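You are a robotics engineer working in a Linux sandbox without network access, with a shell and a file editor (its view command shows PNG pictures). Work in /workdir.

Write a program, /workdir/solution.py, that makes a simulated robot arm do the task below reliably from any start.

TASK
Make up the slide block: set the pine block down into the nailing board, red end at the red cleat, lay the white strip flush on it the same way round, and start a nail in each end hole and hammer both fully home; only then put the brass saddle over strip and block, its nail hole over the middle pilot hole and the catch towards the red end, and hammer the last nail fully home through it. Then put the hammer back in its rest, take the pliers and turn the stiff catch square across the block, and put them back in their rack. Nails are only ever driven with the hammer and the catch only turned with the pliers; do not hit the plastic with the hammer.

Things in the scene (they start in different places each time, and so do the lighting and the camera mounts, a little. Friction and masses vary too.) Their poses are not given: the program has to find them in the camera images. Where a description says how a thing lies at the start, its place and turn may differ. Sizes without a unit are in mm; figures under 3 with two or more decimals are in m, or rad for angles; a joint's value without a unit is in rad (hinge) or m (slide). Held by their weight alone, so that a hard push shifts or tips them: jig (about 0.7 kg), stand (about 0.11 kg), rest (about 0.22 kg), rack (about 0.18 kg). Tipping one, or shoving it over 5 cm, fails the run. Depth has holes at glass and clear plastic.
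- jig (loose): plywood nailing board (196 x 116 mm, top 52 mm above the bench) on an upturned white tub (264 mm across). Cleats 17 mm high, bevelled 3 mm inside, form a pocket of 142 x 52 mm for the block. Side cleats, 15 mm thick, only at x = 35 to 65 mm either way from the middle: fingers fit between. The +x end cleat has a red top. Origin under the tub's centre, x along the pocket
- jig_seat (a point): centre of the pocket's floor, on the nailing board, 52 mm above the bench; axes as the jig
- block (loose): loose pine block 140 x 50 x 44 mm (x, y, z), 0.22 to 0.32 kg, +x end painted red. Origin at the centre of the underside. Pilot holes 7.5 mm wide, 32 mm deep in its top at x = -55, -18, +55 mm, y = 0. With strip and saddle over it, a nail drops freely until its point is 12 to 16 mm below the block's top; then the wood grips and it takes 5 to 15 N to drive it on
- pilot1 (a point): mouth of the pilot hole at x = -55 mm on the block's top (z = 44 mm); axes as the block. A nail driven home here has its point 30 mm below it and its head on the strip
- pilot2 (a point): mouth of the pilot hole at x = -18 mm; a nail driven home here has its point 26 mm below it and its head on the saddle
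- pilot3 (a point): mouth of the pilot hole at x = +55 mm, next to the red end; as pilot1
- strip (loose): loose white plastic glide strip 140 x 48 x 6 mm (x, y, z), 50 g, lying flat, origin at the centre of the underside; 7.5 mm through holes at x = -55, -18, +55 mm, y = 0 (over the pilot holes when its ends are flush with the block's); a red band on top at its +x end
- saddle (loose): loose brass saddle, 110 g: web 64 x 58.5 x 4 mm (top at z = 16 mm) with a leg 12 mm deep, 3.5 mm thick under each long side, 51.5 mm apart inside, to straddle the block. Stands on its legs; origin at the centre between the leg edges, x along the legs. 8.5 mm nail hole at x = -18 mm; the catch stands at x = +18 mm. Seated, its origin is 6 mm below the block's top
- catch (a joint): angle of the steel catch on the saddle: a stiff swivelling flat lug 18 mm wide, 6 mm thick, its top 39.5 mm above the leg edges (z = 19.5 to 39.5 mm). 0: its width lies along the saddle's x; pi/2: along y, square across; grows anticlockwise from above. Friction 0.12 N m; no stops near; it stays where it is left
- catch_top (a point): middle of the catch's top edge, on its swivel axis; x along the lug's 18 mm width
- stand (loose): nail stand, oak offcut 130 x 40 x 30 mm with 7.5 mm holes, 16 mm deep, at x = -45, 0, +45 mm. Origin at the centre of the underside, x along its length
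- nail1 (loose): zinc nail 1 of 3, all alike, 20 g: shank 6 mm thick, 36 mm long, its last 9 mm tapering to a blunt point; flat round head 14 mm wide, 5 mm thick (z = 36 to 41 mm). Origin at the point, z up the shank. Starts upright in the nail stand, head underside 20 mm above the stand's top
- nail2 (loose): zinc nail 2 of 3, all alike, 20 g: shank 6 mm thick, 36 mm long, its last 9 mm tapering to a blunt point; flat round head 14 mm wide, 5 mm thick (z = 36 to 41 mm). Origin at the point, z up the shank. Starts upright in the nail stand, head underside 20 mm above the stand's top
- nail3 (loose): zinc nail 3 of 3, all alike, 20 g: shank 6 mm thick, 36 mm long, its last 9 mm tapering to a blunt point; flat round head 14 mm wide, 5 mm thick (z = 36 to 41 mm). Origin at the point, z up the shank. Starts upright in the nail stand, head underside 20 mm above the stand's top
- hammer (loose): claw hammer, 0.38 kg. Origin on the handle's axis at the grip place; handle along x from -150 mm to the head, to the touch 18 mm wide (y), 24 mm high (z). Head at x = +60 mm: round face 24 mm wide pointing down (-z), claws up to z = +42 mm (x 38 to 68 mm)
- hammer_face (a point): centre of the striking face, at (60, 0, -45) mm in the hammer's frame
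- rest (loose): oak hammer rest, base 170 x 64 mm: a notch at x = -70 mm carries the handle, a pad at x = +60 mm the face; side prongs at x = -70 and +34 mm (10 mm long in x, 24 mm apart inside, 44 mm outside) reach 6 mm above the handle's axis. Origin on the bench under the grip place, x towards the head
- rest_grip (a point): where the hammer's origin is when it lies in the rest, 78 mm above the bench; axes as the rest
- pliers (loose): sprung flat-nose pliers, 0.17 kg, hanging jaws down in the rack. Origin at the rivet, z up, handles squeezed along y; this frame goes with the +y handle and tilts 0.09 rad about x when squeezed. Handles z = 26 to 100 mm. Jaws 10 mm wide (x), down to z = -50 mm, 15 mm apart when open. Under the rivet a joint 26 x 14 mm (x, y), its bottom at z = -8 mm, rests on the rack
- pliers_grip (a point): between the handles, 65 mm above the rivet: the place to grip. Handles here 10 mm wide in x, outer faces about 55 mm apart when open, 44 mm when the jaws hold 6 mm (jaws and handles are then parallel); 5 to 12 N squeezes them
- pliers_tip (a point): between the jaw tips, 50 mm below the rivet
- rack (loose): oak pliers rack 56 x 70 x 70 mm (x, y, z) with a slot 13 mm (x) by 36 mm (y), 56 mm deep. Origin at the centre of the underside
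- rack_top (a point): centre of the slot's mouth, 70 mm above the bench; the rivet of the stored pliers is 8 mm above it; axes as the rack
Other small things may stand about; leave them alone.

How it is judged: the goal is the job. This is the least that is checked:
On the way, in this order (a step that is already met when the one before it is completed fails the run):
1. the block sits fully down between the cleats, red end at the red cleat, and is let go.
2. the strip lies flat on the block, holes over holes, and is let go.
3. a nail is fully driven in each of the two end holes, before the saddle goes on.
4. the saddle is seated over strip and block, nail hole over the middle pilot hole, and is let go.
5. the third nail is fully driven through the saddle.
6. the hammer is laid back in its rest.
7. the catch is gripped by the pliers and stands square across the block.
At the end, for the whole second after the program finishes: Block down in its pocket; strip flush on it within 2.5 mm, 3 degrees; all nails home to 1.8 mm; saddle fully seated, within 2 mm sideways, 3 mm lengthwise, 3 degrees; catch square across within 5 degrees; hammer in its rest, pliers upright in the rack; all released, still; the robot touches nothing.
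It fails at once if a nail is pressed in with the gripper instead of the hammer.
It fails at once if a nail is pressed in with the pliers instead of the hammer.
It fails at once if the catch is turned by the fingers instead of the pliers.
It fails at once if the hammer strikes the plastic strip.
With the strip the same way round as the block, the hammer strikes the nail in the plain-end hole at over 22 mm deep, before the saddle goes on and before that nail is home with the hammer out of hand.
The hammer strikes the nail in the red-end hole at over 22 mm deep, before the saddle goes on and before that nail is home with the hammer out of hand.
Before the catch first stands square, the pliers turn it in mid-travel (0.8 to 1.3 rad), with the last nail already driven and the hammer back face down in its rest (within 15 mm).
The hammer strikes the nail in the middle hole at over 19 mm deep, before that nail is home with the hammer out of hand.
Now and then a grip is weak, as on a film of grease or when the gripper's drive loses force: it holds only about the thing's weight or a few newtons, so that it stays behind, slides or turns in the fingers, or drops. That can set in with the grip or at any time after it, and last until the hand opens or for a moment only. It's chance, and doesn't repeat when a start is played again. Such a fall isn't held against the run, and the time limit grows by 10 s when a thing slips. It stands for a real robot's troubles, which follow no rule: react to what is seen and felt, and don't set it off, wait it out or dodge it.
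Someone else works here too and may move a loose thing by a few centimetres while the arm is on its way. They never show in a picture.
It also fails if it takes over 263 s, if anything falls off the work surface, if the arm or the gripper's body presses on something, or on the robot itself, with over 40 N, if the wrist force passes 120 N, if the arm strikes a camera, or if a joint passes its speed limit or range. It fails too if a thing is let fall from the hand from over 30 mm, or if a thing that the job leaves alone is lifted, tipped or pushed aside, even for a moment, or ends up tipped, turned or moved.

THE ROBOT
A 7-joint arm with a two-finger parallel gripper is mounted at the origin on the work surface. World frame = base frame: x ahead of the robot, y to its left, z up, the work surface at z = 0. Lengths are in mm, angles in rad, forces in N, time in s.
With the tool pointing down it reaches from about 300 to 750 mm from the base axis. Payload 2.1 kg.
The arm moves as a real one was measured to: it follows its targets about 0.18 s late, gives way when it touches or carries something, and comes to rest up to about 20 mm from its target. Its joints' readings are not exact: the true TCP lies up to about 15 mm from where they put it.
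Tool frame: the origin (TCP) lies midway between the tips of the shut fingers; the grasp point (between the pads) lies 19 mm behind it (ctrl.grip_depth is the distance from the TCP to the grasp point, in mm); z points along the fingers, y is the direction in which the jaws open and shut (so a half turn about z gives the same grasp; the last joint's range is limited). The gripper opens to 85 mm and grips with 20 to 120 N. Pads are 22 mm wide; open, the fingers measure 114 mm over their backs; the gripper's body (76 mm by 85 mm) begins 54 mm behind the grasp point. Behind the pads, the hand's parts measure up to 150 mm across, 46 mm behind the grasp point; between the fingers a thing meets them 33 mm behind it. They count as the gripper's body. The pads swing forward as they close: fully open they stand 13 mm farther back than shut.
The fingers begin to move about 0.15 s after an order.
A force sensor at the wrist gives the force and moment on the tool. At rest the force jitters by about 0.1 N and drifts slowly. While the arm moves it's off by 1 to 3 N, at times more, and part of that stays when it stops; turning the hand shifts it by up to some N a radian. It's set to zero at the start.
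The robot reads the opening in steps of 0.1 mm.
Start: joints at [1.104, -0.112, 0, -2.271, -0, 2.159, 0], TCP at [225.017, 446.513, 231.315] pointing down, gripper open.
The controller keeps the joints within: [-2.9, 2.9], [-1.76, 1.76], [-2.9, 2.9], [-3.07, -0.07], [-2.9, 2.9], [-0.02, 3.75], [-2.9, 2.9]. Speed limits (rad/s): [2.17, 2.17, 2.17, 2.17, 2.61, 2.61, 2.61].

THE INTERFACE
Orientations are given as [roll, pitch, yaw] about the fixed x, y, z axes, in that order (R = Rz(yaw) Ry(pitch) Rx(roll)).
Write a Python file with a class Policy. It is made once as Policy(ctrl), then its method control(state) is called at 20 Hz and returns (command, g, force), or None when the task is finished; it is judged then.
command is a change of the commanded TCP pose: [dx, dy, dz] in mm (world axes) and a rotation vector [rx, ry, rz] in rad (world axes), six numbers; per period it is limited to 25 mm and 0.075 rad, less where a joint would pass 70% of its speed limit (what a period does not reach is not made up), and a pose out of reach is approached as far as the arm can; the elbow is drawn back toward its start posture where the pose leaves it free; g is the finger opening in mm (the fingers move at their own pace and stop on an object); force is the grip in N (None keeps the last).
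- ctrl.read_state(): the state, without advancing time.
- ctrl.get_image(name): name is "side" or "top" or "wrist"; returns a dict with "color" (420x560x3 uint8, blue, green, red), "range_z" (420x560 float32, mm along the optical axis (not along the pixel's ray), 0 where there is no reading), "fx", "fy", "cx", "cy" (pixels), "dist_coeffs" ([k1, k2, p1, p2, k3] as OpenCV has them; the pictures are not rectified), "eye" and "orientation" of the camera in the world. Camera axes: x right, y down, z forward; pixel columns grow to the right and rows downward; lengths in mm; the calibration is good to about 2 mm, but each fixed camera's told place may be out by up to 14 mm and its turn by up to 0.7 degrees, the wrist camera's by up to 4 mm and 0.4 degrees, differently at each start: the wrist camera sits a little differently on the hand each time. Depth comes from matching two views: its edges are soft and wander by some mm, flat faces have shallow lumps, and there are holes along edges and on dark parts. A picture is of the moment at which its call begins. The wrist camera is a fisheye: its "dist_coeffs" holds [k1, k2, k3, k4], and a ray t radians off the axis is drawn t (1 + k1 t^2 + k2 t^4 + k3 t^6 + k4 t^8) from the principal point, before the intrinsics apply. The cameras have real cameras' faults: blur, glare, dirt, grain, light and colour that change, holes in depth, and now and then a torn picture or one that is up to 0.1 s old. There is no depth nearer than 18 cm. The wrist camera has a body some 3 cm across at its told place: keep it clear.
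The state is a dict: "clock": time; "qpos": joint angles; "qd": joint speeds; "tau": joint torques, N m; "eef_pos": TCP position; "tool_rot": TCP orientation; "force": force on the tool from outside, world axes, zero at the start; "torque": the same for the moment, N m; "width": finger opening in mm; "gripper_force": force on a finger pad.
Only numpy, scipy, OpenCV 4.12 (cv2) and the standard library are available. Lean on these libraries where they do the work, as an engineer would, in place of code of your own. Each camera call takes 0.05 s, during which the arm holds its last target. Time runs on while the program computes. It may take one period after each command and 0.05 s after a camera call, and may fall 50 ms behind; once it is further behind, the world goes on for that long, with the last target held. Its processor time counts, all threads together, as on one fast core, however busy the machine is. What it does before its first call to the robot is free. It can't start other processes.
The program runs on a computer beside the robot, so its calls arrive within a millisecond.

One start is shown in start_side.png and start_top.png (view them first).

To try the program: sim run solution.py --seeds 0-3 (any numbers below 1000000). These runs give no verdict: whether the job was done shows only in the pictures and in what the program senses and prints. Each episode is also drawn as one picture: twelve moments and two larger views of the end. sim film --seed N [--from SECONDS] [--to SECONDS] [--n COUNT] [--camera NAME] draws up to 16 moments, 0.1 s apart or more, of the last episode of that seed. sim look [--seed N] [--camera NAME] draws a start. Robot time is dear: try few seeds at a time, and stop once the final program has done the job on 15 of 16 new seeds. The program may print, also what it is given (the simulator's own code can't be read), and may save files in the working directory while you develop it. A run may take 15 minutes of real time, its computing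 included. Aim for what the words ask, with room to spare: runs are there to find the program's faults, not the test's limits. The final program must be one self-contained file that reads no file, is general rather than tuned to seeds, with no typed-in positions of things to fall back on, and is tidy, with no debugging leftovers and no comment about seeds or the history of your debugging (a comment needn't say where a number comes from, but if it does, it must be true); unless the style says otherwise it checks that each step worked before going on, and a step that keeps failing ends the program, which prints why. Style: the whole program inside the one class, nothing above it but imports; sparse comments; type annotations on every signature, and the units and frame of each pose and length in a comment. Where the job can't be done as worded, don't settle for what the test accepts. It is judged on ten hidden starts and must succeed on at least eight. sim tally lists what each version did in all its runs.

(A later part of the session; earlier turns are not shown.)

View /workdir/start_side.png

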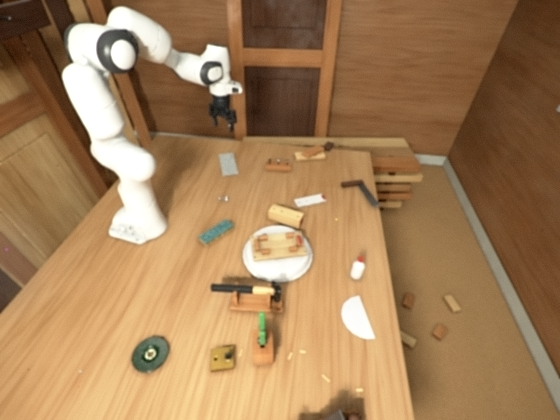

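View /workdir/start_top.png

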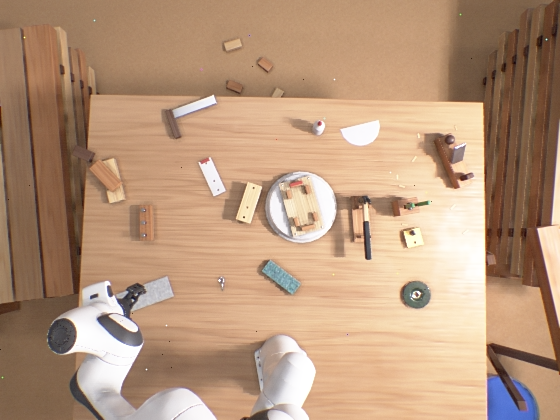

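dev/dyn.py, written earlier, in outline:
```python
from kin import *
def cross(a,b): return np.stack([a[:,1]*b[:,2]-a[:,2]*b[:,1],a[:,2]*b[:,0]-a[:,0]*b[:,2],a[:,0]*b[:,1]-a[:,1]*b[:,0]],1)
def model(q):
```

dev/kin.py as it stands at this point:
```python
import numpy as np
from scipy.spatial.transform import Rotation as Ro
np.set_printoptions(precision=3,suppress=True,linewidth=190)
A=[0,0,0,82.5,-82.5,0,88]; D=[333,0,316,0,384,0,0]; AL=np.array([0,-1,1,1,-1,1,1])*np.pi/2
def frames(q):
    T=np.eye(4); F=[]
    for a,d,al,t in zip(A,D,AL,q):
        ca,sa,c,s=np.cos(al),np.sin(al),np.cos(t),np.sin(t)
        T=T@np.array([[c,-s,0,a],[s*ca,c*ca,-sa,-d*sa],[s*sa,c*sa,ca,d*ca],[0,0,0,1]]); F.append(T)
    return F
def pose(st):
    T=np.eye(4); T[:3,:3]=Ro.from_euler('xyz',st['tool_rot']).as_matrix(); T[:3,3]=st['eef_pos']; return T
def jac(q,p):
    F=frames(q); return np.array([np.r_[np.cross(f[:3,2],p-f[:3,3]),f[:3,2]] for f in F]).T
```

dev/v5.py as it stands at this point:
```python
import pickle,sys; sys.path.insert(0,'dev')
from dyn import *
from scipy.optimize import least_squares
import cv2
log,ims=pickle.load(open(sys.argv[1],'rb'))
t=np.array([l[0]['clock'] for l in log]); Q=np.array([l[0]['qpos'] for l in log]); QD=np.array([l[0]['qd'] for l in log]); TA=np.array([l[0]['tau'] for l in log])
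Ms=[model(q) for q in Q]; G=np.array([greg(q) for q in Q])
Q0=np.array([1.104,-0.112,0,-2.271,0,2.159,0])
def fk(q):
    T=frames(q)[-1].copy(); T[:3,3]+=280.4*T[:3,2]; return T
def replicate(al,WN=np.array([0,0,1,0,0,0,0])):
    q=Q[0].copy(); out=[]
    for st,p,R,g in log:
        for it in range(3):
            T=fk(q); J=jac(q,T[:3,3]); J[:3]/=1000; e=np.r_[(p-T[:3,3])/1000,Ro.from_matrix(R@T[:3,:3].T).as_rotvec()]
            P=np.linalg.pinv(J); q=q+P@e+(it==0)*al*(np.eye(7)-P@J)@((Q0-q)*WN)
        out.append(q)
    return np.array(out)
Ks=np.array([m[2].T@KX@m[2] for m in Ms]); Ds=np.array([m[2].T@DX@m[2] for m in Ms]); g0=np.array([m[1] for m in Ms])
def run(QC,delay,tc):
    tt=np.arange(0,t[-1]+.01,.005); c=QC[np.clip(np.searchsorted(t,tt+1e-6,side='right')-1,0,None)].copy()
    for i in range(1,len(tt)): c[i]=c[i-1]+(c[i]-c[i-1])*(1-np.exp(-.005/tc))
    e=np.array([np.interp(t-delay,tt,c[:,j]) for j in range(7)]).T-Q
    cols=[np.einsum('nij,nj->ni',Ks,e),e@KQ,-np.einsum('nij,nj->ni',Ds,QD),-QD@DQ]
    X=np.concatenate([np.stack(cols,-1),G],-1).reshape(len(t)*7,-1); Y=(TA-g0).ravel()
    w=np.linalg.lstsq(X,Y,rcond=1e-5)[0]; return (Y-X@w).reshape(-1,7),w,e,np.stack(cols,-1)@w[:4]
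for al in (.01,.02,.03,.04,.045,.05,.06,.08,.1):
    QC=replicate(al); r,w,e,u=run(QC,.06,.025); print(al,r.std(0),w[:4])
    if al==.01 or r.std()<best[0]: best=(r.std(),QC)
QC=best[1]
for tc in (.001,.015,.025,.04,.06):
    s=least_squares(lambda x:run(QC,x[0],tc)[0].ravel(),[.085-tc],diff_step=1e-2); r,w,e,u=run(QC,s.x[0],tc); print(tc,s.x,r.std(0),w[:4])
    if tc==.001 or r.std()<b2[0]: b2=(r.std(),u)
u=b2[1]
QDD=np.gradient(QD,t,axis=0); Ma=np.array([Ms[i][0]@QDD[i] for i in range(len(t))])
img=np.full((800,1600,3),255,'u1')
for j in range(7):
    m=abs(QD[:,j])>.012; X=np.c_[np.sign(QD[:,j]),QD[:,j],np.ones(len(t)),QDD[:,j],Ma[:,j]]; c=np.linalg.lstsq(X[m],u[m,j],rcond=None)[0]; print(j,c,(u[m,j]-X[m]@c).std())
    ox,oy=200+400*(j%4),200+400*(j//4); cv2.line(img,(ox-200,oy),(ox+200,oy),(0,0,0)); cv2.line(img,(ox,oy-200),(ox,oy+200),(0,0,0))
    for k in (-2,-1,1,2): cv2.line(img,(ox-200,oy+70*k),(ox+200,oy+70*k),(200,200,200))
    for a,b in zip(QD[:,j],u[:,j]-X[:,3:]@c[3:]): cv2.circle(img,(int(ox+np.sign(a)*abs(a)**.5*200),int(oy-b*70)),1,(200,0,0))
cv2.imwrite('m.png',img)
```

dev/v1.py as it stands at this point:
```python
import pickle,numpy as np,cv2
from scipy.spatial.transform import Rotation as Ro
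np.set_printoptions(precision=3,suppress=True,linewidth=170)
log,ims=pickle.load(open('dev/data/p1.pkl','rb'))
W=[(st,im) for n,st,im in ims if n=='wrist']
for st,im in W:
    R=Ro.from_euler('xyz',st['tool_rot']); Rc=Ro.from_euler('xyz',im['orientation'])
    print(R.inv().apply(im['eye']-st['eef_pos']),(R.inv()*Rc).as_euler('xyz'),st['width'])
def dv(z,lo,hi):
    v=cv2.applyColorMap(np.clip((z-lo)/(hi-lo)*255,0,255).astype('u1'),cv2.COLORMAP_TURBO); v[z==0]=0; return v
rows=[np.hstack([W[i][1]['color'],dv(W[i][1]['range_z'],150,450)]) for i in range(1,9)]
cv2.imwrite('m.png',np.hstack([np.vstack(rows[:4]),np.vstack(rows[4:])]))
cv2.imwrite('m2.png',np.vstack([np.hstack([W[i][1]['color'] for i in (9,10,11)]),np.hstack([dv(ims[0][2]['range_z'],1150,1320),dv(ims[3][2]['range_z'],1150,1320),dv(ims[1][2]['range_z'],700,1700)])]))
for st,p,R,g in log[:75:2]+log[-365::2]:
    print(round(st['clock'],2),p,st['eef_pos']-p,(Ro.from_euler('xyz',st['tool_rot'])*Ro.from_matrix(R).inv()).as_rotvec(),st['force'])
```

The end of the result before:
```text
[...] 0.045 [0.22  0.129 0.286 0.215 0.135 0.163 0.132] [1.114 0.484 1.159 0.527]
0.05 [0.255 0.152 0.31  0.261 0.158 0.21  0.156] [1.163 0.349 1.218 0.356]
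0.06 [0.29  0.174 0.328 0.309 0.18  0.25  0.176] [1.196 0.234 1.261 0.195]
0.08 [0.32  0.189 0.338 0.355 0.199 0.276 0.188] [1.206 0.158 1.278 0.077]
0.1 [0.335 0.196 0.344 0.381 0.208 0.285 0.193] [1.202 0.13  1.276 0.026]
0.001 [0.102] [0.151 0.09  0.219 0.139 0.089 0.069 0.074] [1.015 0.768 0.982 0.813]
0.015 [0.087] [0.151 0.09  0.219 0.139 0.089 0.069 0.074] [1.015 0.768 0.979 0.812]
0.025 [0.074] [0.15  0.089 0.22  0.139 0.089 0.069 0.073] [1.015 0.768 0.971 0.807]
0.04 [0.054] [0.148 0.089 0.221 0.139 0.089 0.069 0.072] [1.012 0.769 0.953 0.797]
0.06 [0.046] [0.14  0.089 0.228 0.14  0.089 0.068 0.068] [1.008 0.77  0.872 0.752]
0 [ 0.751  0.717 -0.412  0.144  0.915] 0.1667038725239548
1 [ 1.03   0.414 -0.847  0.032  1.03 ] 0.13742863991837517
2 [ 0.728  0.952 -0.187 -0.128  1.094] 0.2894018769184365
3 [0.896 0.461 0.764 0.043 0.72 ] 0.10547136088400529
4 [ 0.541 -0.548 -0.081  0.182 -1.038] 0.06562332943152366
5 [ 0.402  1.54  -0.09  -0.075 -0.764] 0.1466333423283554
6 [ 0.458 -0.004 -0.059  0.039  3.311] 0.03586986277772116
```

```bash
cd /workdir; python3 - <<'E'
s=open('dev/v5.py').read()
a=s.index("for al in (.01"); b=s.index("QC=best[1]")
s=s[:a]+'''
def ff(x): return run(replicate(1,x/100),.075,.025)[0].ravel()
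s=least_squares(ff,np.array([0.01,.01,4,.01,.01,.01,.01]),diff_step=None,max_nfev=12); print(s.x,s.fun.reshape(-1,7).std(0))
best=(0,replicate(1,s.x/100))
'''+s[b:]
open('dev/v5.py','w').write(s)
E
time python3 dev/v5.py dev/data/p1.pkl
```

```text
[ 0.007  7.195  3.653 54.425  3.863 35.305 -0.003] [0.082 0.08  0.079 0.123 0.065 0.06  0.039]
0.001 [0.101] [0.079 0.083 0.075 0.126 0.067 0.06  0.043] [0.914 0.957 0.923 0.995]
0.015 [0.083] [0.079 0.083 0.075 0.126 0.067 0.06  0.043] [0.914 0.957 0.921 0.994]
0.025 [0.066] [0.078 0.083 0.075 0.126 0.067 0.06  0.043] [0.914 0.958 0.916 0.99 ]
0.04 [0.052] [0.077 0.082 0.074 0.127 0.067 0.061 0.042] [0.91  0.959 0.89  0.972]
0.06 [0.042] [0.077 0.081 0.075 0.127 0.068 0.061 0.041] [0.903 0.961 0.821 0.924]
0 [ 0.711  0.528 -0.344  0.241  0.897] 0.08576657029268983
1 [ 1.108  0.31  -0.811  0.178  0.913] 0.15374998161608233
2 [ 0.662  1.292 -0.257  0.146  0.887] 0.1435178802053776
3 [0.942 0.374 0.739 0.149 0.595] 0.10452763268475637
4 [ 0.615  0.052 -0.104  0.217 -4.699] 0.10520598622274084
5 [ 0.454  2.124 -0.17   0.138  0.495] 0.1645144889232398
6 [ 0.479  0.064 -0.063  0.059  2.931] 0.028889959359321083

real	1m6.884s
user	1m34.688s
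sys	0m0.223s
```

```bash
cd /workdir; cat > dev/armsim.py <<'E'
import sys; sys.path.insert(0,'/workdir/dev')
from dyn import *
Q0=np.array([1.104,-0.112,0,-2.271,0,2.159,0])
def fk(q):
    T=frames(q)[-1].copy(); T[:3,3]+=280.4*T[:3,2]; return T
class Arm:
    def __init__(s,seed,var=.15):
        r=s.r=np.random.default_rng(seed); s.q=Q0.copy(); s.qd=np.zeros(7); s.qc=Q0.copy(); s.T=fk(Q0); s.hist=[Q0.copy()]*4; s.t=0
        s.f=np.array([.72,1.1,.7,.94,.68,.6,.5])*(1+var*r.uniform(-1,1,7)); s.b=np.array([-.3,-.85,-.27,.74,-.1,-.15,-.03])+var*s.f*r.uniform(-1,1,7); s.tau=np.zeros(7); s.fr=np.zeros(7); s.load=0
    def step(s,c):
        s.T[:3,3]+=c[:3]; s.T[:3,:3]=Ro.from_rotvec(c[3:]).as_matrix()@s.T[:3,:3]
        for it in range(2):
            T=fk(s.qc); J=jac(s.qc,T[:3,3]); J[:3]/=1000; e=np.r_[(s.T[:3,3]-T[:3,3])/1000,Ro.from_matrix(s.T[:3,:3]@T[:3,:3].T).as_rotvec()]
            P=np.linalg.pinv(J); s.qc=s.qc+P@e-(it==0)*.0365*(np.eye(7)-P@J)[:,2]*s.qc[2]
        s.hist=s.hist[1:]+[s.qc]
        M,g,J,Jt=model(s.q); M=M+.13*np.eye(7); K=.93*J.T@KX@J+KQ; D=.93*J.T@DX@J+DQ; h=.01; A=M+h*(D+.3*np.eye(7)); Ai=np.linalg.inv(A)
        for k in range(5):
            qc=s.hist[-3]+(s.hist[-2]-s.hist[-3])*(k+.5)/5 if 0 else (s.hist[-2]+(s.hist[-3]-s.hist[-2])*(1-(k+1)/5))
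            u=K@(qc-s.q); v=Ai@(M@s.qd+h*(u-s.b-Jt[2]*s.load-s.fr))
            for it in range(4):
                for j in range(7):
                    n=min(max(s.fr[j]+v[j]/(h*Ai[j,j]),-s.f[j]),s.f[j]); v-=h*Ai[:,j]*(n-s.fr[j]); s.fr[j]=n
            s.qd=v; s.q=s.q+h*v; s.tau=K@(qc-s.q)-D@v
        s.t+=.05
    def state(s):
        T=fk(s.q); return dict(clock=s.t,qpos=s.q+s.r.normal(0,1.5e-5,7),qd=s.qd+s.r.normal(0,1.3e-3,7),tau=s.tau+s.r.normal(0,.012,7),eef_pos=T[:3,3],tool_rot=Ro.from_matrix(T[:3,:3]).as_euler('xyz'),force=np.array([0,0,-s.load])+s.r.normal(0,.12,3))
E
cat > dev/servo.py <<'E'
from kin import *
class Servo:
    def __init__(s,st,P):
        s.P=P; s.cmd=pose(st); s.cmds=[s.cmd.copy()]*3; s.refs=[s.cmd.copy()]*3; s.I=np.zeros(7); s.nu=np.zeros(7); s.load=0
    @staticmethod
    def diff(A,B): return np.r_[(A[:3,3]-B[:3,3])/1000,Ro.from_matrix(A[:3,:3]@B[:3,:3].T).as_rotvec()]
    def step(s,st,ref):
        P=s.P; q=st['qpos']; X=pose(st); J=jac(q,X[:3,3]); J[:3]/=1000; Jf=jac(q,X[:3,3]-173.4*X[:3,2]); Jf[:3]/=1000
        K=.93*Jf.T@np.diag([400,400,400,15,15,15])@Jf+np.diag([40,30,50,25,35,25,10]); D=.93*Jf.T@np.diag([37,37,37,2,2,2])@Jf+np.diag([4,6,5,5,3,2,1])
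        M=P['m']*Jf[:3].T@Jf[:3]+np.diag([.5,.7,.5,.2,.15,.15,.13])
        Ji=np.linalg.pinv(J); Ki=np.linalg.inv(K); n=np.linalg.svd(J)[2][-1]; n*=np.sign(n[0])
        f=np.array([.72,1.1,.7,.94,.68,.6,.5])*P['ff']
        nu=(st['tau']-K@Ji@s.diff(s.cmds[-2],X)+D@st['qd'])[0]/(K@n)[0]
        s.nu+=P['an']*(nu*n-s.nu); s.load+=.3*(np.clip(-st['force'][2],0,5)-s.load)
        v=s.diff(ref,s.refs[-1])/.05; v1=s.diff(s.refs[-1],s.refs[-2])/.05; a=(v-v1)/.05
        e=s.diff(s.refs[-2],X); ep=e+P['tp']*(s.diff(s.refs[-1],s.refs[-3])/.1-J@st['qd'])
        eq=Ji@e
        s.I=np.clip(s.I+.05*P['ki']*np.clip(eq/P['es'],-1,1)*f,-f*.6,f*.6)
        b=np.array([-.3,0,-.27,0,-.1,-.15,-.03])+J[2]*(1.7+s.load)+s.I
        w=Ji@(v+P['lam']*ep); ss=np.linspace(-1,1,201)**3*.3; W=w+ss[:,None]*n
        U=f*np.tanh(W/P['w0'])+b+D@Ji@(v+P['ka']*a*.05)+M@Ji@a+ss[:,None]*(D@n)
        U=U[np.argmin(abs(U@Ki@n-s.nu@n))]
        off=J@Ki@U+P['kp']*ep
        T=ref.copy(); T[:3,3]+=off[:3]*1000; T[:3,:3]=Ro.from_rotvec(off[3:]).as_matrix()@T[:3,:3]
        d=s.diff(T,s.cmd); d/=max(1,np.linalg.norm(d[:3])/.0245,np.linalg.norm(d[3:])/.073,abs(Ji@d).max()/.07); d[:3]*=1000
        s.cmd=s.cmd.copy(); s.cmd[:3,3]+=d[:3]; s.cmd[:3,:3]=Ro.from_rotvec(d[3:]).as_matrix()@s.cmd[:3,:3]
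        s.cmds=s.cmds[1:]+[s.cmd]; s.refs=s.refs[1:]+[ref]
        return d
def path(A,p,yaw,T):
    R=Ro.from_euler('xyz',[np.pi,0,yaw]).as_matrix(); rv=Ro.from_matrix(R@A[:3,:3].T).as_rotvec(); n=int(T*20)
    for i in range(1,n+1):
        u=i/n; u=u**3*(10-15*u+6*u*u); B=np.eye(4); B[:3,3]=A[:3,3]+(np.array(p)-A[:3,3])*u; B[:3,:3]=Ro.from_rotvec(rv*u).as_matrix()@A[:3,:3]; yield B
P0=dict(m=3.5,ff=.9,an=.3,tp=.05,ki=.6,es=.002,lam=5,w0=.006,ka=.5,kp=.3)
E
cat > dev/tune.py <<'E'
import os; os.environ['OMP_NUM_THREADS']=os.environ['OPENBLAS_NUM_THREADS']='1'
from armsim import *
from servo import *
from multiprocessing import Pool
def trial(a):
    P,seed,show=a; arm=Arm(seed); sv=Servo(arm.state(),P); r=np.random.default_rng(seed+99); ref=fk(Q0); cost=[]
    for k in range(2):
        p=np.array([r.uniform(380,620),r.uniform(-.1,.4)*1000*(1-2*k),r.uniform(120,200)]); yaw=r.uniform(-.4,.4)
        for kind,(pp,yy,T) in enumerate([(p,yaw,1.9),(p+[*r.normal(0,2,2),0],yaw+r.normal(0,.01),.3),(p+[0,0,-40],yaw,1.0),(p+[*r.normal(0,1,2),-40],yaw,.3)]):
            E=[]; pa=list(path(ref,pp,yy,T)); ref=pa[-1]
            for B in pa+[ref]*16:
                arm.step(sv.step(arm.state(),B)); E.append(sv.diff(sv.refs[-2],fk(arm.q))*1000)
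            E=np.array(E); h=E[-9:]; c=np.sqrt((h[:,:3]**2).sum(1).mean()); c2=np.sqrt((h[:,3:]**2).sum(1).mean()); tr=np.sqrt((E[:,:2]**2).sum(1).mean())
            cost.append([c,c2,tr])
            if show: print(kind,'end',E[-9],E[-1],'max',abs(E).max(0))
    return np.array(cost).reshape(2,4,3).mean(0)
def score(P,pool,seeds):
    c=np.mean(pool.map(trial,[(P,s,False) for s in seeds]),0); return c[:,0].mean()+.06*c[:,1].mean()+.5*c[2,2]+.04*c[0,2],c
if __name__=='__main__':
    trial((P0,0,True))
    with Pool(4) as pool:
        P=dict(P0); best,c=score(P,pool,range(8)); print(best,c)
        for st in (1.6,1.6,1.3,1.3):
            for k in P:
                for m in (st,1/st):
                    P2=dict(P); P2[k]*=m**(.25 if k=='ff' else 1); b,c2=score(P2,pool,range(8))
                    if b<best: best,c,P=b,c2,P2; break
            print(round(best,3),{k:round(v,4) for k,v in P.items()},c.tolist(),flush=True)
    trial((P,20,True))
E
cd dev; time python3 tune.py
```

```text
0 end [ 0.105 -0.714  0.286 -1.205 -1.478 -1.075] [ 0.194 -0.663  0.143 -0.934 -1.218 -2.929] max [ 1.491  2.882  1.251  4.696  2.143 11.954]
1 end [ 0.246 -0.216 -0.222 -0.986  1.681  0.507] [ 0.025 -0.541 -0.108 -1.251  1.561 -0.899] max [1.636 1.103 0.395 1.356 1.718 2.632]
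2 end [ 0.307  0.165  0.542  0.912 -1.266 -1.824] [ 0.357 -0.056  0.47  -0.291 -1.559 -1.755] max [0.466 0.517 1.714 4.685 2.489 2.206]
3 end [ 0.544 -0.207 -0.416 -0.689 -0.036  0.06 ] [ 0.354 -0.026 -0.238 -0.324 -0.137  0.136] max [0.638 0.33  0.491 2.001 1.66  1.726]
0 end [-0.339  0.743  0.112 -1.454  2.174 -2.087] [-0.184 -0.182 -0.408 -0.216 -0.213  0.523] max [ 3.789 12.872  3.429  2.887  8.058  7.868]
1 end [ 0.269  0.067  0.038 -0.886 -0.519 -1.715] [-0.118 -0.061 -0.121  0.092 -0.289  0.514] max [0.33  0.309 0.428 1.338 1.257 2.491]
2 end [-0.011 -0.11  -0.133 -0.577 -0.579  0.308] [-0.072  0.023  0.145 -0.379 -0.381 -0.061] max [0.968 0.562 1.496 1.237 1.811 0.576]
3 end [-0.074 -0.321 -0.088  0.464  0.647 -0.302] [-0.074 -0.211 -0.03   0.228  0.686 -0.406] max [0.471 0.402 0.211 0.464 0.722 0.555]
1.1305136646025369 [[0.995 1.929 4.473]
 [0.614 1.327 0.648]
 [0.409 1.259 0.539]
 [0.372 1.138 0.375]]
0.753 {'m': 3.5, 'ff': 1.0122, 'an': 0.48, 'tp': 0.08, 'ki': 0.375, 'es': 0.0032, 'lam': 8.0, 'w0': 0.0037, 'ka': 0.3125, 'kp': 0.48} [[0.6143897033128353, 1.3910603408305175, 4.354111628695289], [0.3533561203640394, 0.7727170836295305, 0.4000536156601357], [0.2726888081331673, 0.6282182337978988, 0.3010961536197887], [0.26494538993064054, 0.6938819270311168, 0.2901837441363998]]
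0.701 {'m': 3.5, 'ff': 1.0122, 'an': 0.768, 'tp': 0.08, 'ki': 0.375, 'es': 0.0032, 'lam': 12.8, 'w0': 0.0023, 'ka': 0.1953, 'kp': 0.768} [[0.5872990324683738, 1.4206874187564253, 4.550435274896133], [0.3072123005254942, 0.8055730418574157, 0.3780350801569906], [0.21788745865847692, 0.6473658837491595, 0.2659302675741843], [0.21710551219407057, 0.6810832869112048, 0.2720280562213002]]
0.668 {'m': 4.55, 'ff': 0.948, 'an': 0.9984, 'tp': 0.08, 'ki': 0.4875, 'es': 0.0025, 'lam': 9.8462, 'w0': 0.0018, 'ka': 0.1502, 'kp': 0.768} [[0.5790923821509933, 1.4814935975747987, 4.239352237866818], [0.2951679421807206, 0.6860446424666756, 0.3763243929050025], [0.2148364803582655, 0.5253402923326055, 0.25387476142736143], [0.20553888180945842, 0.515252244213404, 0.2509196966998922]]
0.646 {'m': 4.55, 'ff': 0.948, 'an': 1.2979, 'tp': 0.08, 'ki': 0.6338, 'es': 0.0019, 'lam': 9.8462, 'w0': 0.0014, 'ka': 0.1953, 'kp': 0.768} [[0.5753168767065161, 1.4217036249876274, 4.189054731245086], [0.2977225213330654, 0.6349061630361217, 0.37428143870118047], [0.20351931894977546, 0.45923046282314567, 0.2443737551185233], [0.17128696987381611, 0.4427104465027051, 0.21961049341134156]]
0 end [-0.182 -0.454  0.342 -1.402  0.096 -0.841] [-0.035 -0.224 -0.024  0.794  0.31  -0.949] max [1.589 2.533 1.317 5.913 4.039 6.85 ]
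1 end [ 0.057 -0.573 -0.055 -0.721  0.196 -0.654] [ 0.004 -0.145  0.077  0.288 -0.022 -0.605] max [0.406 0.697 0.158 0.979 0.663 2.955]
2 end [-0.062  0.159 -0.044  0.827  0.225  0.357] [ 0.161 -0.399 -0.104 -1.002 -0.35  -0.051] max [0.408 0.553 0.866 1.378 0.925 1.789]
3 end [ 0.086  0.258  0.139  1.337  0.064 -0.265] [ 0.172 -0.179  0.081 -0.45  -0.428 -0.279] max [0.429 0.599 0.173 1.337 0.915 1.463]
0 end [ 0.02  -0.555  0.113 -0.3   -0.217 -0.73 ] [-0.002 -0.358  0.086 -0.067 -0.147 -0.011] max [1.066 2.098 0.701 2.36  3.349 2.572]
1 end [ 0.175 -0.01   0.117  0.392 -0.26  -0.889] [ 0.169 -0.481  0.154 -0.376 -0.347 -0.635] max [0.225 1.218 0.161 1.069 0.391 1.6  ]
2 end [ 0.036  0.097 -0.207  0.559 -0.009 -0.108] [-0.035 -0.291 -0.2   -0.497  0.235 -0.541] max [0.148 0.495 1.062 0.66  0.71  1.15 ]
3 end [-0.022  0.052 -0.082  0.19   0.089  0.322] [-0.012 -0.062 -0.072 -0.186  0.05  -0.153] max [0.041 0.247 0.191 0.64  0.223 0.505]

real	1m37.645s
user	5m54.924s
sys	0m0.152s
```

```bash
cd /workdir; cat >> dev/v3.py <<'E'
H=np.zeros((700,1200),'f4')
for v in V:
    C=cam(s.x,v['st']['qpos']); P=(v['Pc'][v['ok']]/(1+s.x[13]))@C[:3,:3].T+C[:3,3]
    i=(P[:,0]-100).astype(int); j=(P[:,1]+600).astype(int); m=(i>=0)&(i<700)&(j>=0)&(j<1200); np.maximum.at(H,(i[m],j[m]),P[m,2])
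img=cv2.applyColorMap(np.clip(H*255/130,0,255).astype('u1'),cv2.COLORMAP_TURBO)
for k in range(0,1200,100): cv2.line(img,(k,0),(k,700),(90,90,90)); cv2.putText(img,str(k-600),(k,12),0,.4,(255,255,255)); cv2.line(img,(0,k),(1200,k),(90,90,90)); cv2.putText(img,str(k+100),(0,k),0,.4,(255,255,255))
cv2.imwrite('m.png',img)
E
python3 dev/v3.py dev/data/p1.pkl 9 >/dev/null
```

View /workdir/m.png

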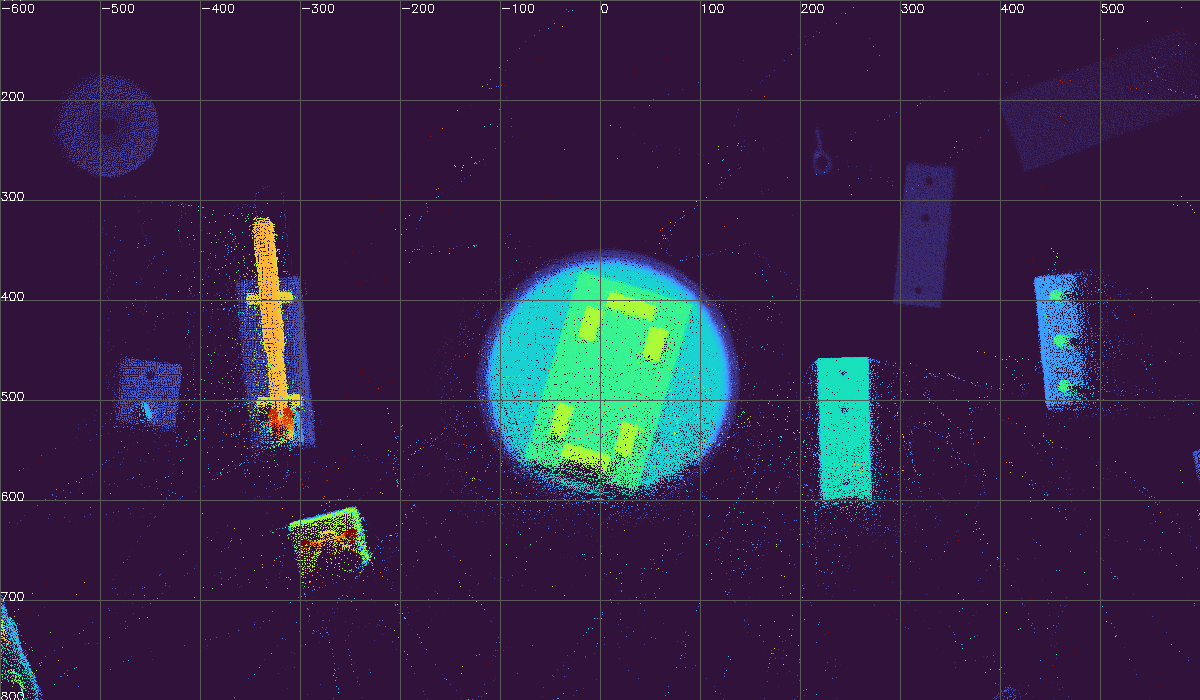

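```bash
cd /workdir; cat > dev/probe2.py <<'E'
import sys; sys.path.insert(0,'/workdir/dev')
from servo import *
import pickle
class Policy:
    def __init__(s, ctrl):
        s.c=ctrl; s.log=[]; s.ims=[]; s.g=85; s.st=ctrl.read_state()
        s.sv=Servo(s.st,dict(m=4,ff=.95,an=.5,tp=.08,ki=.45,es=.003,lam=8,w0=.0035,ka=.3,kp=.5)); s.ref=pose(s.st)
        s.gen=s.run()
    def snap(s,n):
        st=s.c.read_state(); im=s.c.get_image(n); s.ims.append((n,st,im))
    def go(s,p,yaw,T,hold=.8):
        E=[]
        pa=list(path(s.ref,p,yaw,T)); s.ref=pa[-1]
        for B in pa+[s.ref]*int(hold*20):
            yield s.sv.step(s.st,B)
            E.append(s.sv.diff(s.sv.refs[-2],pose(s.st))*1000)
        E=np.array(E); print(p,'end',E[-9],E[-1],'max',abs(E).max(0))
    def run(s):
        s.snap('top'); s.snap('wrist')
        for p,yaw,T in [([450,455,130],.08,1.5),([445,455,75],.08,.8),([447,454,75],.09,.3),([340,325,120],-.1,1.2),([340,325,40],-.1,.9),([530,240,120],0,1.4),([530,240,70],0,.8),([540,10,150],-.3,1.5),([540,10,100],-.3,.8),([480,10,150],1.3,1.7),([480,10,150],-1.3,2.4),
            ([500,-320,200],0.1,1.8),([470,-320,140],0.1,.9),([450,-300,150],1.3,1.5),([500,-450,150],-0.1,1.6),([500,-450,70],-0.1,1),([501,-449,70],-0.1,.3),([500,-450,230],0,1),([660,-270,230],.2,1.4),([640,-270,200],.2,.8),([640,-270,220],1.5,1.5)]:
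            yield from s.go(p,yaw,T)
            s.snap('wrist')
    def control(s,st):
        s.st=st
        try: c=next(s.gen)
        except StopIteration:
            pickle.dump((s.log,s.ims),open('/workdir/dev/data/p2_%d.pkl'%int(s.ims[0][2]['eye'][0]*100),'wb')); return None
        s.log.append((st,s.sv.cmd[:3,3].copy(),s.sv.cmd[:3,:3].copy(),s.g))
        return c,s.g,40
E
time sim run dev/probe2.py --seeds 0; ls dev/data
```

```text
seed 0: ran (44.41 s, 0.06 s of it while the program computed)
  peaks (forces smoothed over 0.04 s; joint_speed as a share of its limit): {'wrist_N': 3.3, 'joint_speed': 0.55}
  printed:
    [450, 455, 130] end [-1.783  0.368 -0.037 -0.572  0.854  2.405] [-1.28   0.511 -0.118 -0.977 -0.161  2.192] max [ 2.595  1.713  2.56   6.84   5.562 11.084]
    [445, 455, 75] end [ 0.525 -0.337  0.413 -0.994 -1.058  1.165] [-0.193 -0.012 -0.044  0.49   1.567 -0.168] max [0.809 1.014 3.375 3.346 1.658 2.699]
    [447, 454, 75] end [ 0.026  0.102 -0.122  0.127  0.611 -0.405] [ 0.195 -0.054 -0.08  -0.689 -0.454  0.593] max [0.838 0.988 0.181 2.707 2.6   2.702]
    [340, 325, 120] end [ 0.151  0.038  0.084 -0.744  0.117  0.266] [ 0.164  0.143  0.102 -0.545 -0.074  0.371] max [3.117 3.172 3.431 4.672 2.885 2.12 ]
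    [340, 325, 40] end [-0.348  0.482  0.316  1.522  1.015 -2.603] [ 0.058 -0.029  0.234  0.848  0.621 -3.259] max [1.344 1.195 3.66  4.217 3.693 3.981]
    [530, 240, 120] end [ 0.468 -0.487  0.397  0.888 -0.617 -3.045] [ 0.763 -1.105  0.45  -0.399 -1.286 -3.681] max [2.883 1.238 1.986 2.026 3.733 3.883]
    [530, 240, 70] end [ 0.805 -0.669  0.566 -0.855 -1.494 -0.562] [ 0.475 -0.8    0.176 -1.01  -0.674 -0.159] max [1.458 1.729 3.605 2.217 3.059 3.788]
    [540, 10, 150] end [ 0.278 -0.615  0.463 -1.976 -0.436  0.719] [ 0.161 -0.12   0.479 -2.269 -0.433  0.034] max [1.057 3.702 2.028 2.481 1.626 3.134]
    [540, 10, 100] end [ 0.33   0.944  0.266  0.897 -0.748 -0.241] [ 0.33   0.907  0.282 -0.525 -0.796  1.763] max [0.973 1.244 3.24  3.747 2.817 2.546]
    [480, 10, 150] end [ 1.474 -0.1    0.313 -2.992 -2.346 -0.21 ] [ 1.306  0.087  0.241 -1.926 -1.778 -1.387] max [  4.199   1.884   4.142   6.919   4.565 144.121]
    [480, 10, 150] end [ 0.102 -0.054  0.112  0.928 -0.12  -1.095] [ 0.089 -0.054  0.107  0.926 -0.081 -1.107] max [  1.182   1.407   0.217   1.797   1.542 428.713]
    [500, -320, 200] end [-2.525 -2.93   1.02  -5.722  1.24  -2.057] [-1.359 -0.944  0.198 -5.437  2.59   1.366] max [  3.684  71.136  10.654  12.173   6.548 292.323]
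    [470, -320, 140] end [ 0.11  -0.071 -0.062 -1.107  1.313  0.834] [ 0.11  -0.188  0.08  -0.651  0.593  0.706] max [1.296 1.247 2.122 5.503 3.18  4.233]
    [450, -300, 150] end [ 0.541 -0.385  0.106 -2.245 -0.928 -0.996] [ 0.3   -0.251  0.031 -1.708 -0.133 -1.036] max [ 0.827  1.041  0.584  4.736  2.06  25.603]
    [500, -450, 150] end [-0.286 -0.025  0.235 -0.928  1.454  3.183] [-0.328 -0.321  0.604 -1.016  0.419  2.803] max [ 1.697  7.258  1.856  4.041  1.643 67.983]
    [500, -450, 70] end [ 0.044 -0.084  0.214 -0.506  0.532 -0.35 ] [-0.025 -0.301  0.376 -0.648  0.122 -0.139] max [0.572 0.456 3.498 1.333 2.002 3.692]
    [501, -449, 70] end [ 0.288 -0.224  0.584 -0.753 -0.419  0.067] [ 0.199 -0.317  0.614 -0.65  -0.62  -0.052] max [0.366 0.709 0.621 0.795 0.663 0.606]
    [500, -450, 230] end [-0.12   0.304 -0.67   0.84   0.396  0.956] [-0.003  0.216 -0.271  0.386 -0.115  0.965] max [1.531 1.606 6.308 2.471 3.389 3.454]
    [660, -270, 230] end [-0.419  0.631 -0.155  1.628  0.277  0.644] [-0.305  0.409  0.128  1.397 -0.257  0.419] max [3.294 3.624 1.056 4.915 2.752 3.442]
    [640, -270, 200] end [-0.081 -0.004 -0.054  0.048  1.065 -0.186] [0.158 0.103 0.107 0.224 0.209 0.473] max [1.164 0.585 1.116 3.05  1.874 2.007]
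    [640, -270, 220] end [ 0.431  0.11   0.5    0.147 -2.283 -2.503] [ 0.483  0.112  0.482 -0.761 -2.092 -2.852] max [ 0.619  1.607  0.714  6.572  2.667 61.706]
seed 0 drawn, picture: /workdir/pics/film_2_0.png
1 run
p1.pkl
p2_43970.pkl

real	0m40.993s
user	0m0.023s
sys	0m0.008s
```

```bash
cd /workdir; mv dev/data/p2_43970.pkl dev/data/p2.pkl; cat > dev/v6.py <<'E'
import pickle,numpy as np,cv2
log,ims=pickle.load(open('dev/data/p2.pkl','rb'))
W=[im for n,st,im in ims if n=='wrist']
c=[cv2.resize(W[i]['color'][30:330,130:430],None,fx=2,fy=2,interpolation=cv2.INTER_CUBIC) for i in (2,5,7,9,10,12,13,14,16,19,20,21)]
cv2.imwrite('m.png',np.vstack([np.hstack(c[i:i+3]) for i in range(0,12,3)]))
E
python3 dev/v6.py; sed -i 's/^def ff(x).*/def ff(x): return run(replicate(x[0]\/100),.075,.025)[0].ravel()/; s/np.array(\[0.01,.01,4,.01,.01,.01,.01\])/np.array([3.65])/; s/best=(0,replicate(1,s.x\/100))/best=(0,replicate(s.x[0]\/100))/' dev/v5.py; python3 - <<'E'
s=open('/workdir/dev/v5.py').read().replace("cv2.imwrite('m.png'","cv2.imwrite('m2.png'")
open('/workdir/dev/v5.py','w').write(s)
E
python3 dev/v5.py dev/data/p2.pkl
```

View /workdir/m.png

View /workdir/m2.png

```text
[4.193] [0.248 0.148 0.35  0.189 0.18  0.086 0.07 ]
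0.001 [0.101] [0.247 0.151 0.343 0.187 0.179 0.086 0.073] [0.97  0.834 0.921 0.864]
0.015 [0.084] [0.247 0.152 0.343 0.187 0.18  0.086 0.073] [0.971 0.834 0.919 0.863]
0.025 [0.068] [0.247 0.154 0.344 0.188 0.181 0.088 0.074] [0.973 0.835 0.915 0.861]
0.04 [0.053] [0.248 0.156 0.351 0.19  0.183 0.09  0.075] [0.991 0.843 0.895 0.854]
0.06 [0.046] [0.258 0.187 0.368 0.205 0.196 0.105 0.087] [1.014 0.856 0.829 0.824]
0 [ 0.573  2.463 -0.48   0.305  0.899] 0.20815134765992646
1 [ 1.061  0.151 -0.876  0.12   0.967] 0.26224335290567635
2 [ 0.42   5.243 -0.368  0.086  0.969] 0.32675262614837264
3 [0.911 0.764 0.821 0.075 0.982] 0.2559594212600975
4 [ 0.671  1.226 -0.169 -0.111  2.4  ] 0.28475204914425595
5 [ 0.437  0.075 -0.191  0.091  1.305] 0.1013642190343192
6 [ 0.45   0.112 -0.067  0.054  1.156] 0.0427184658876092
```

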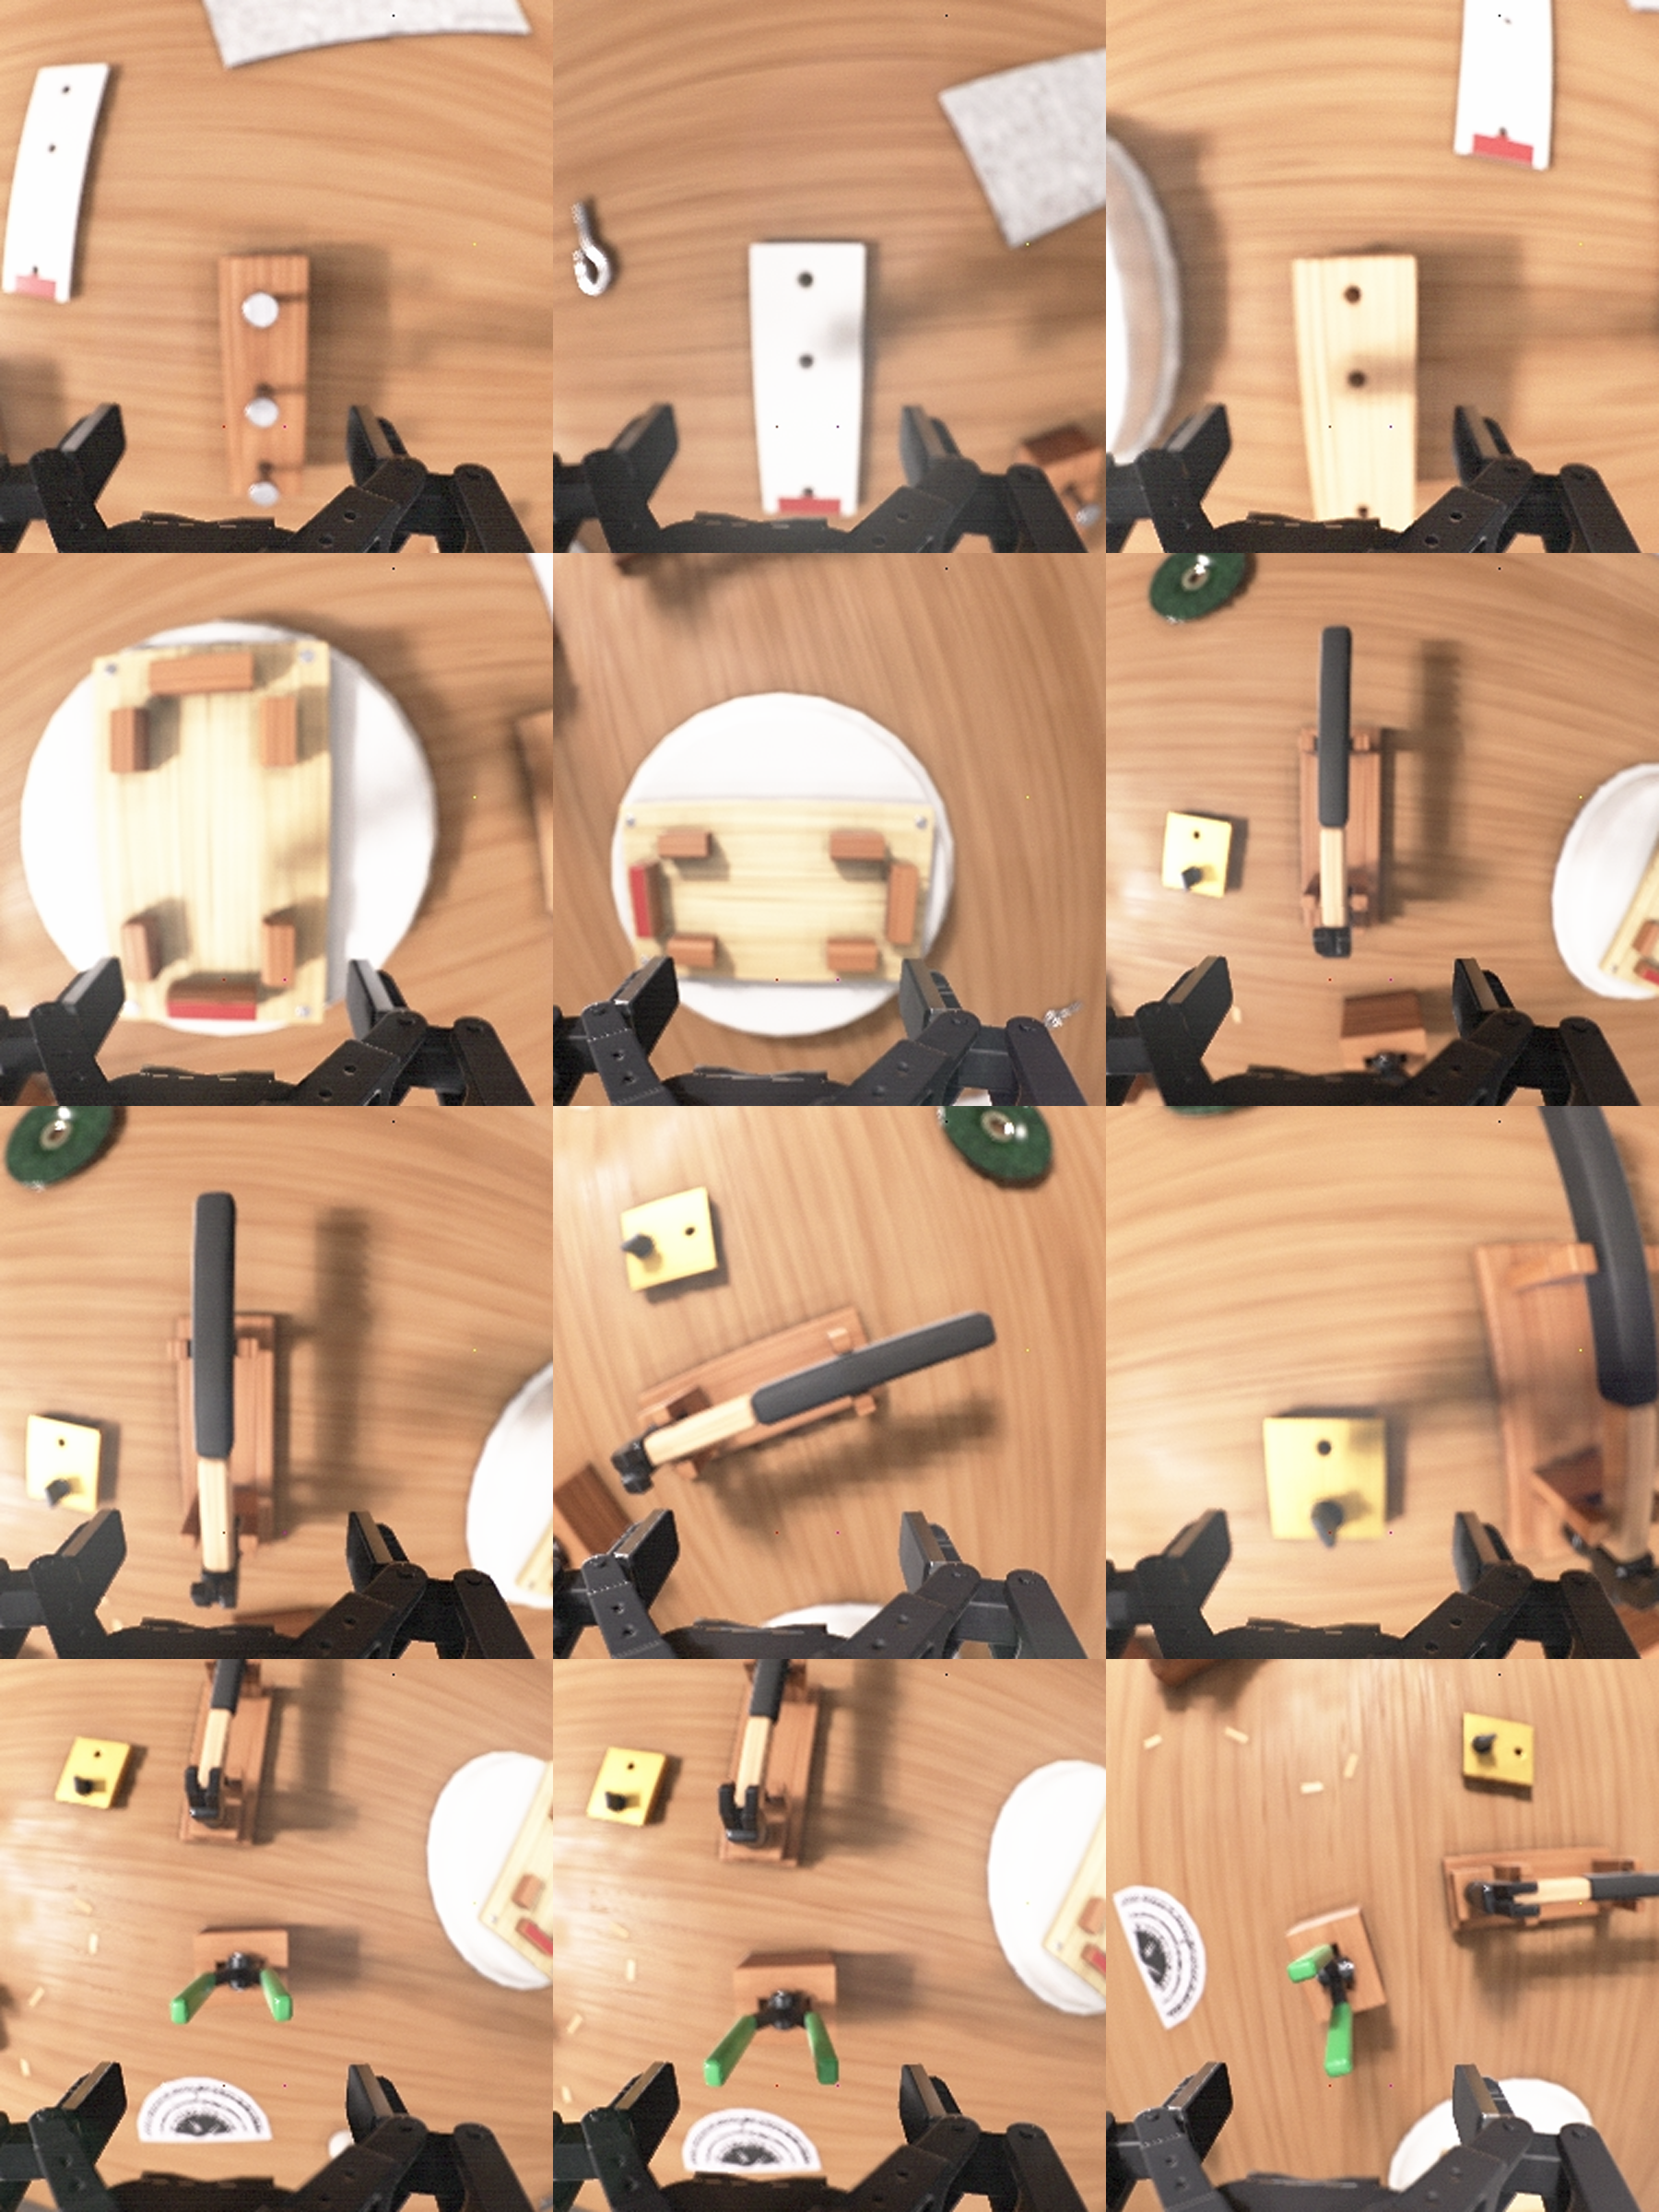

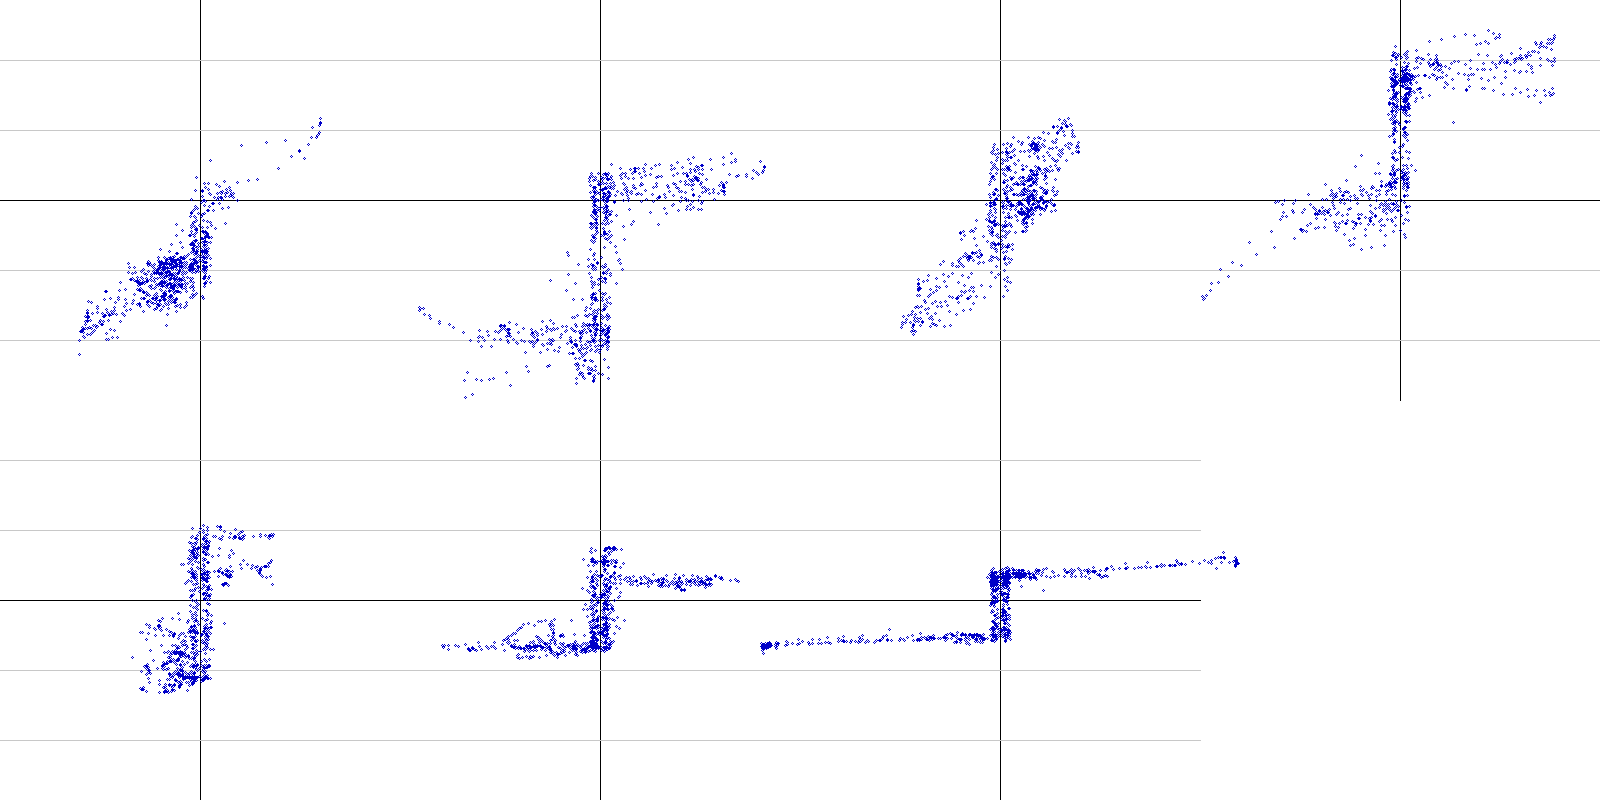

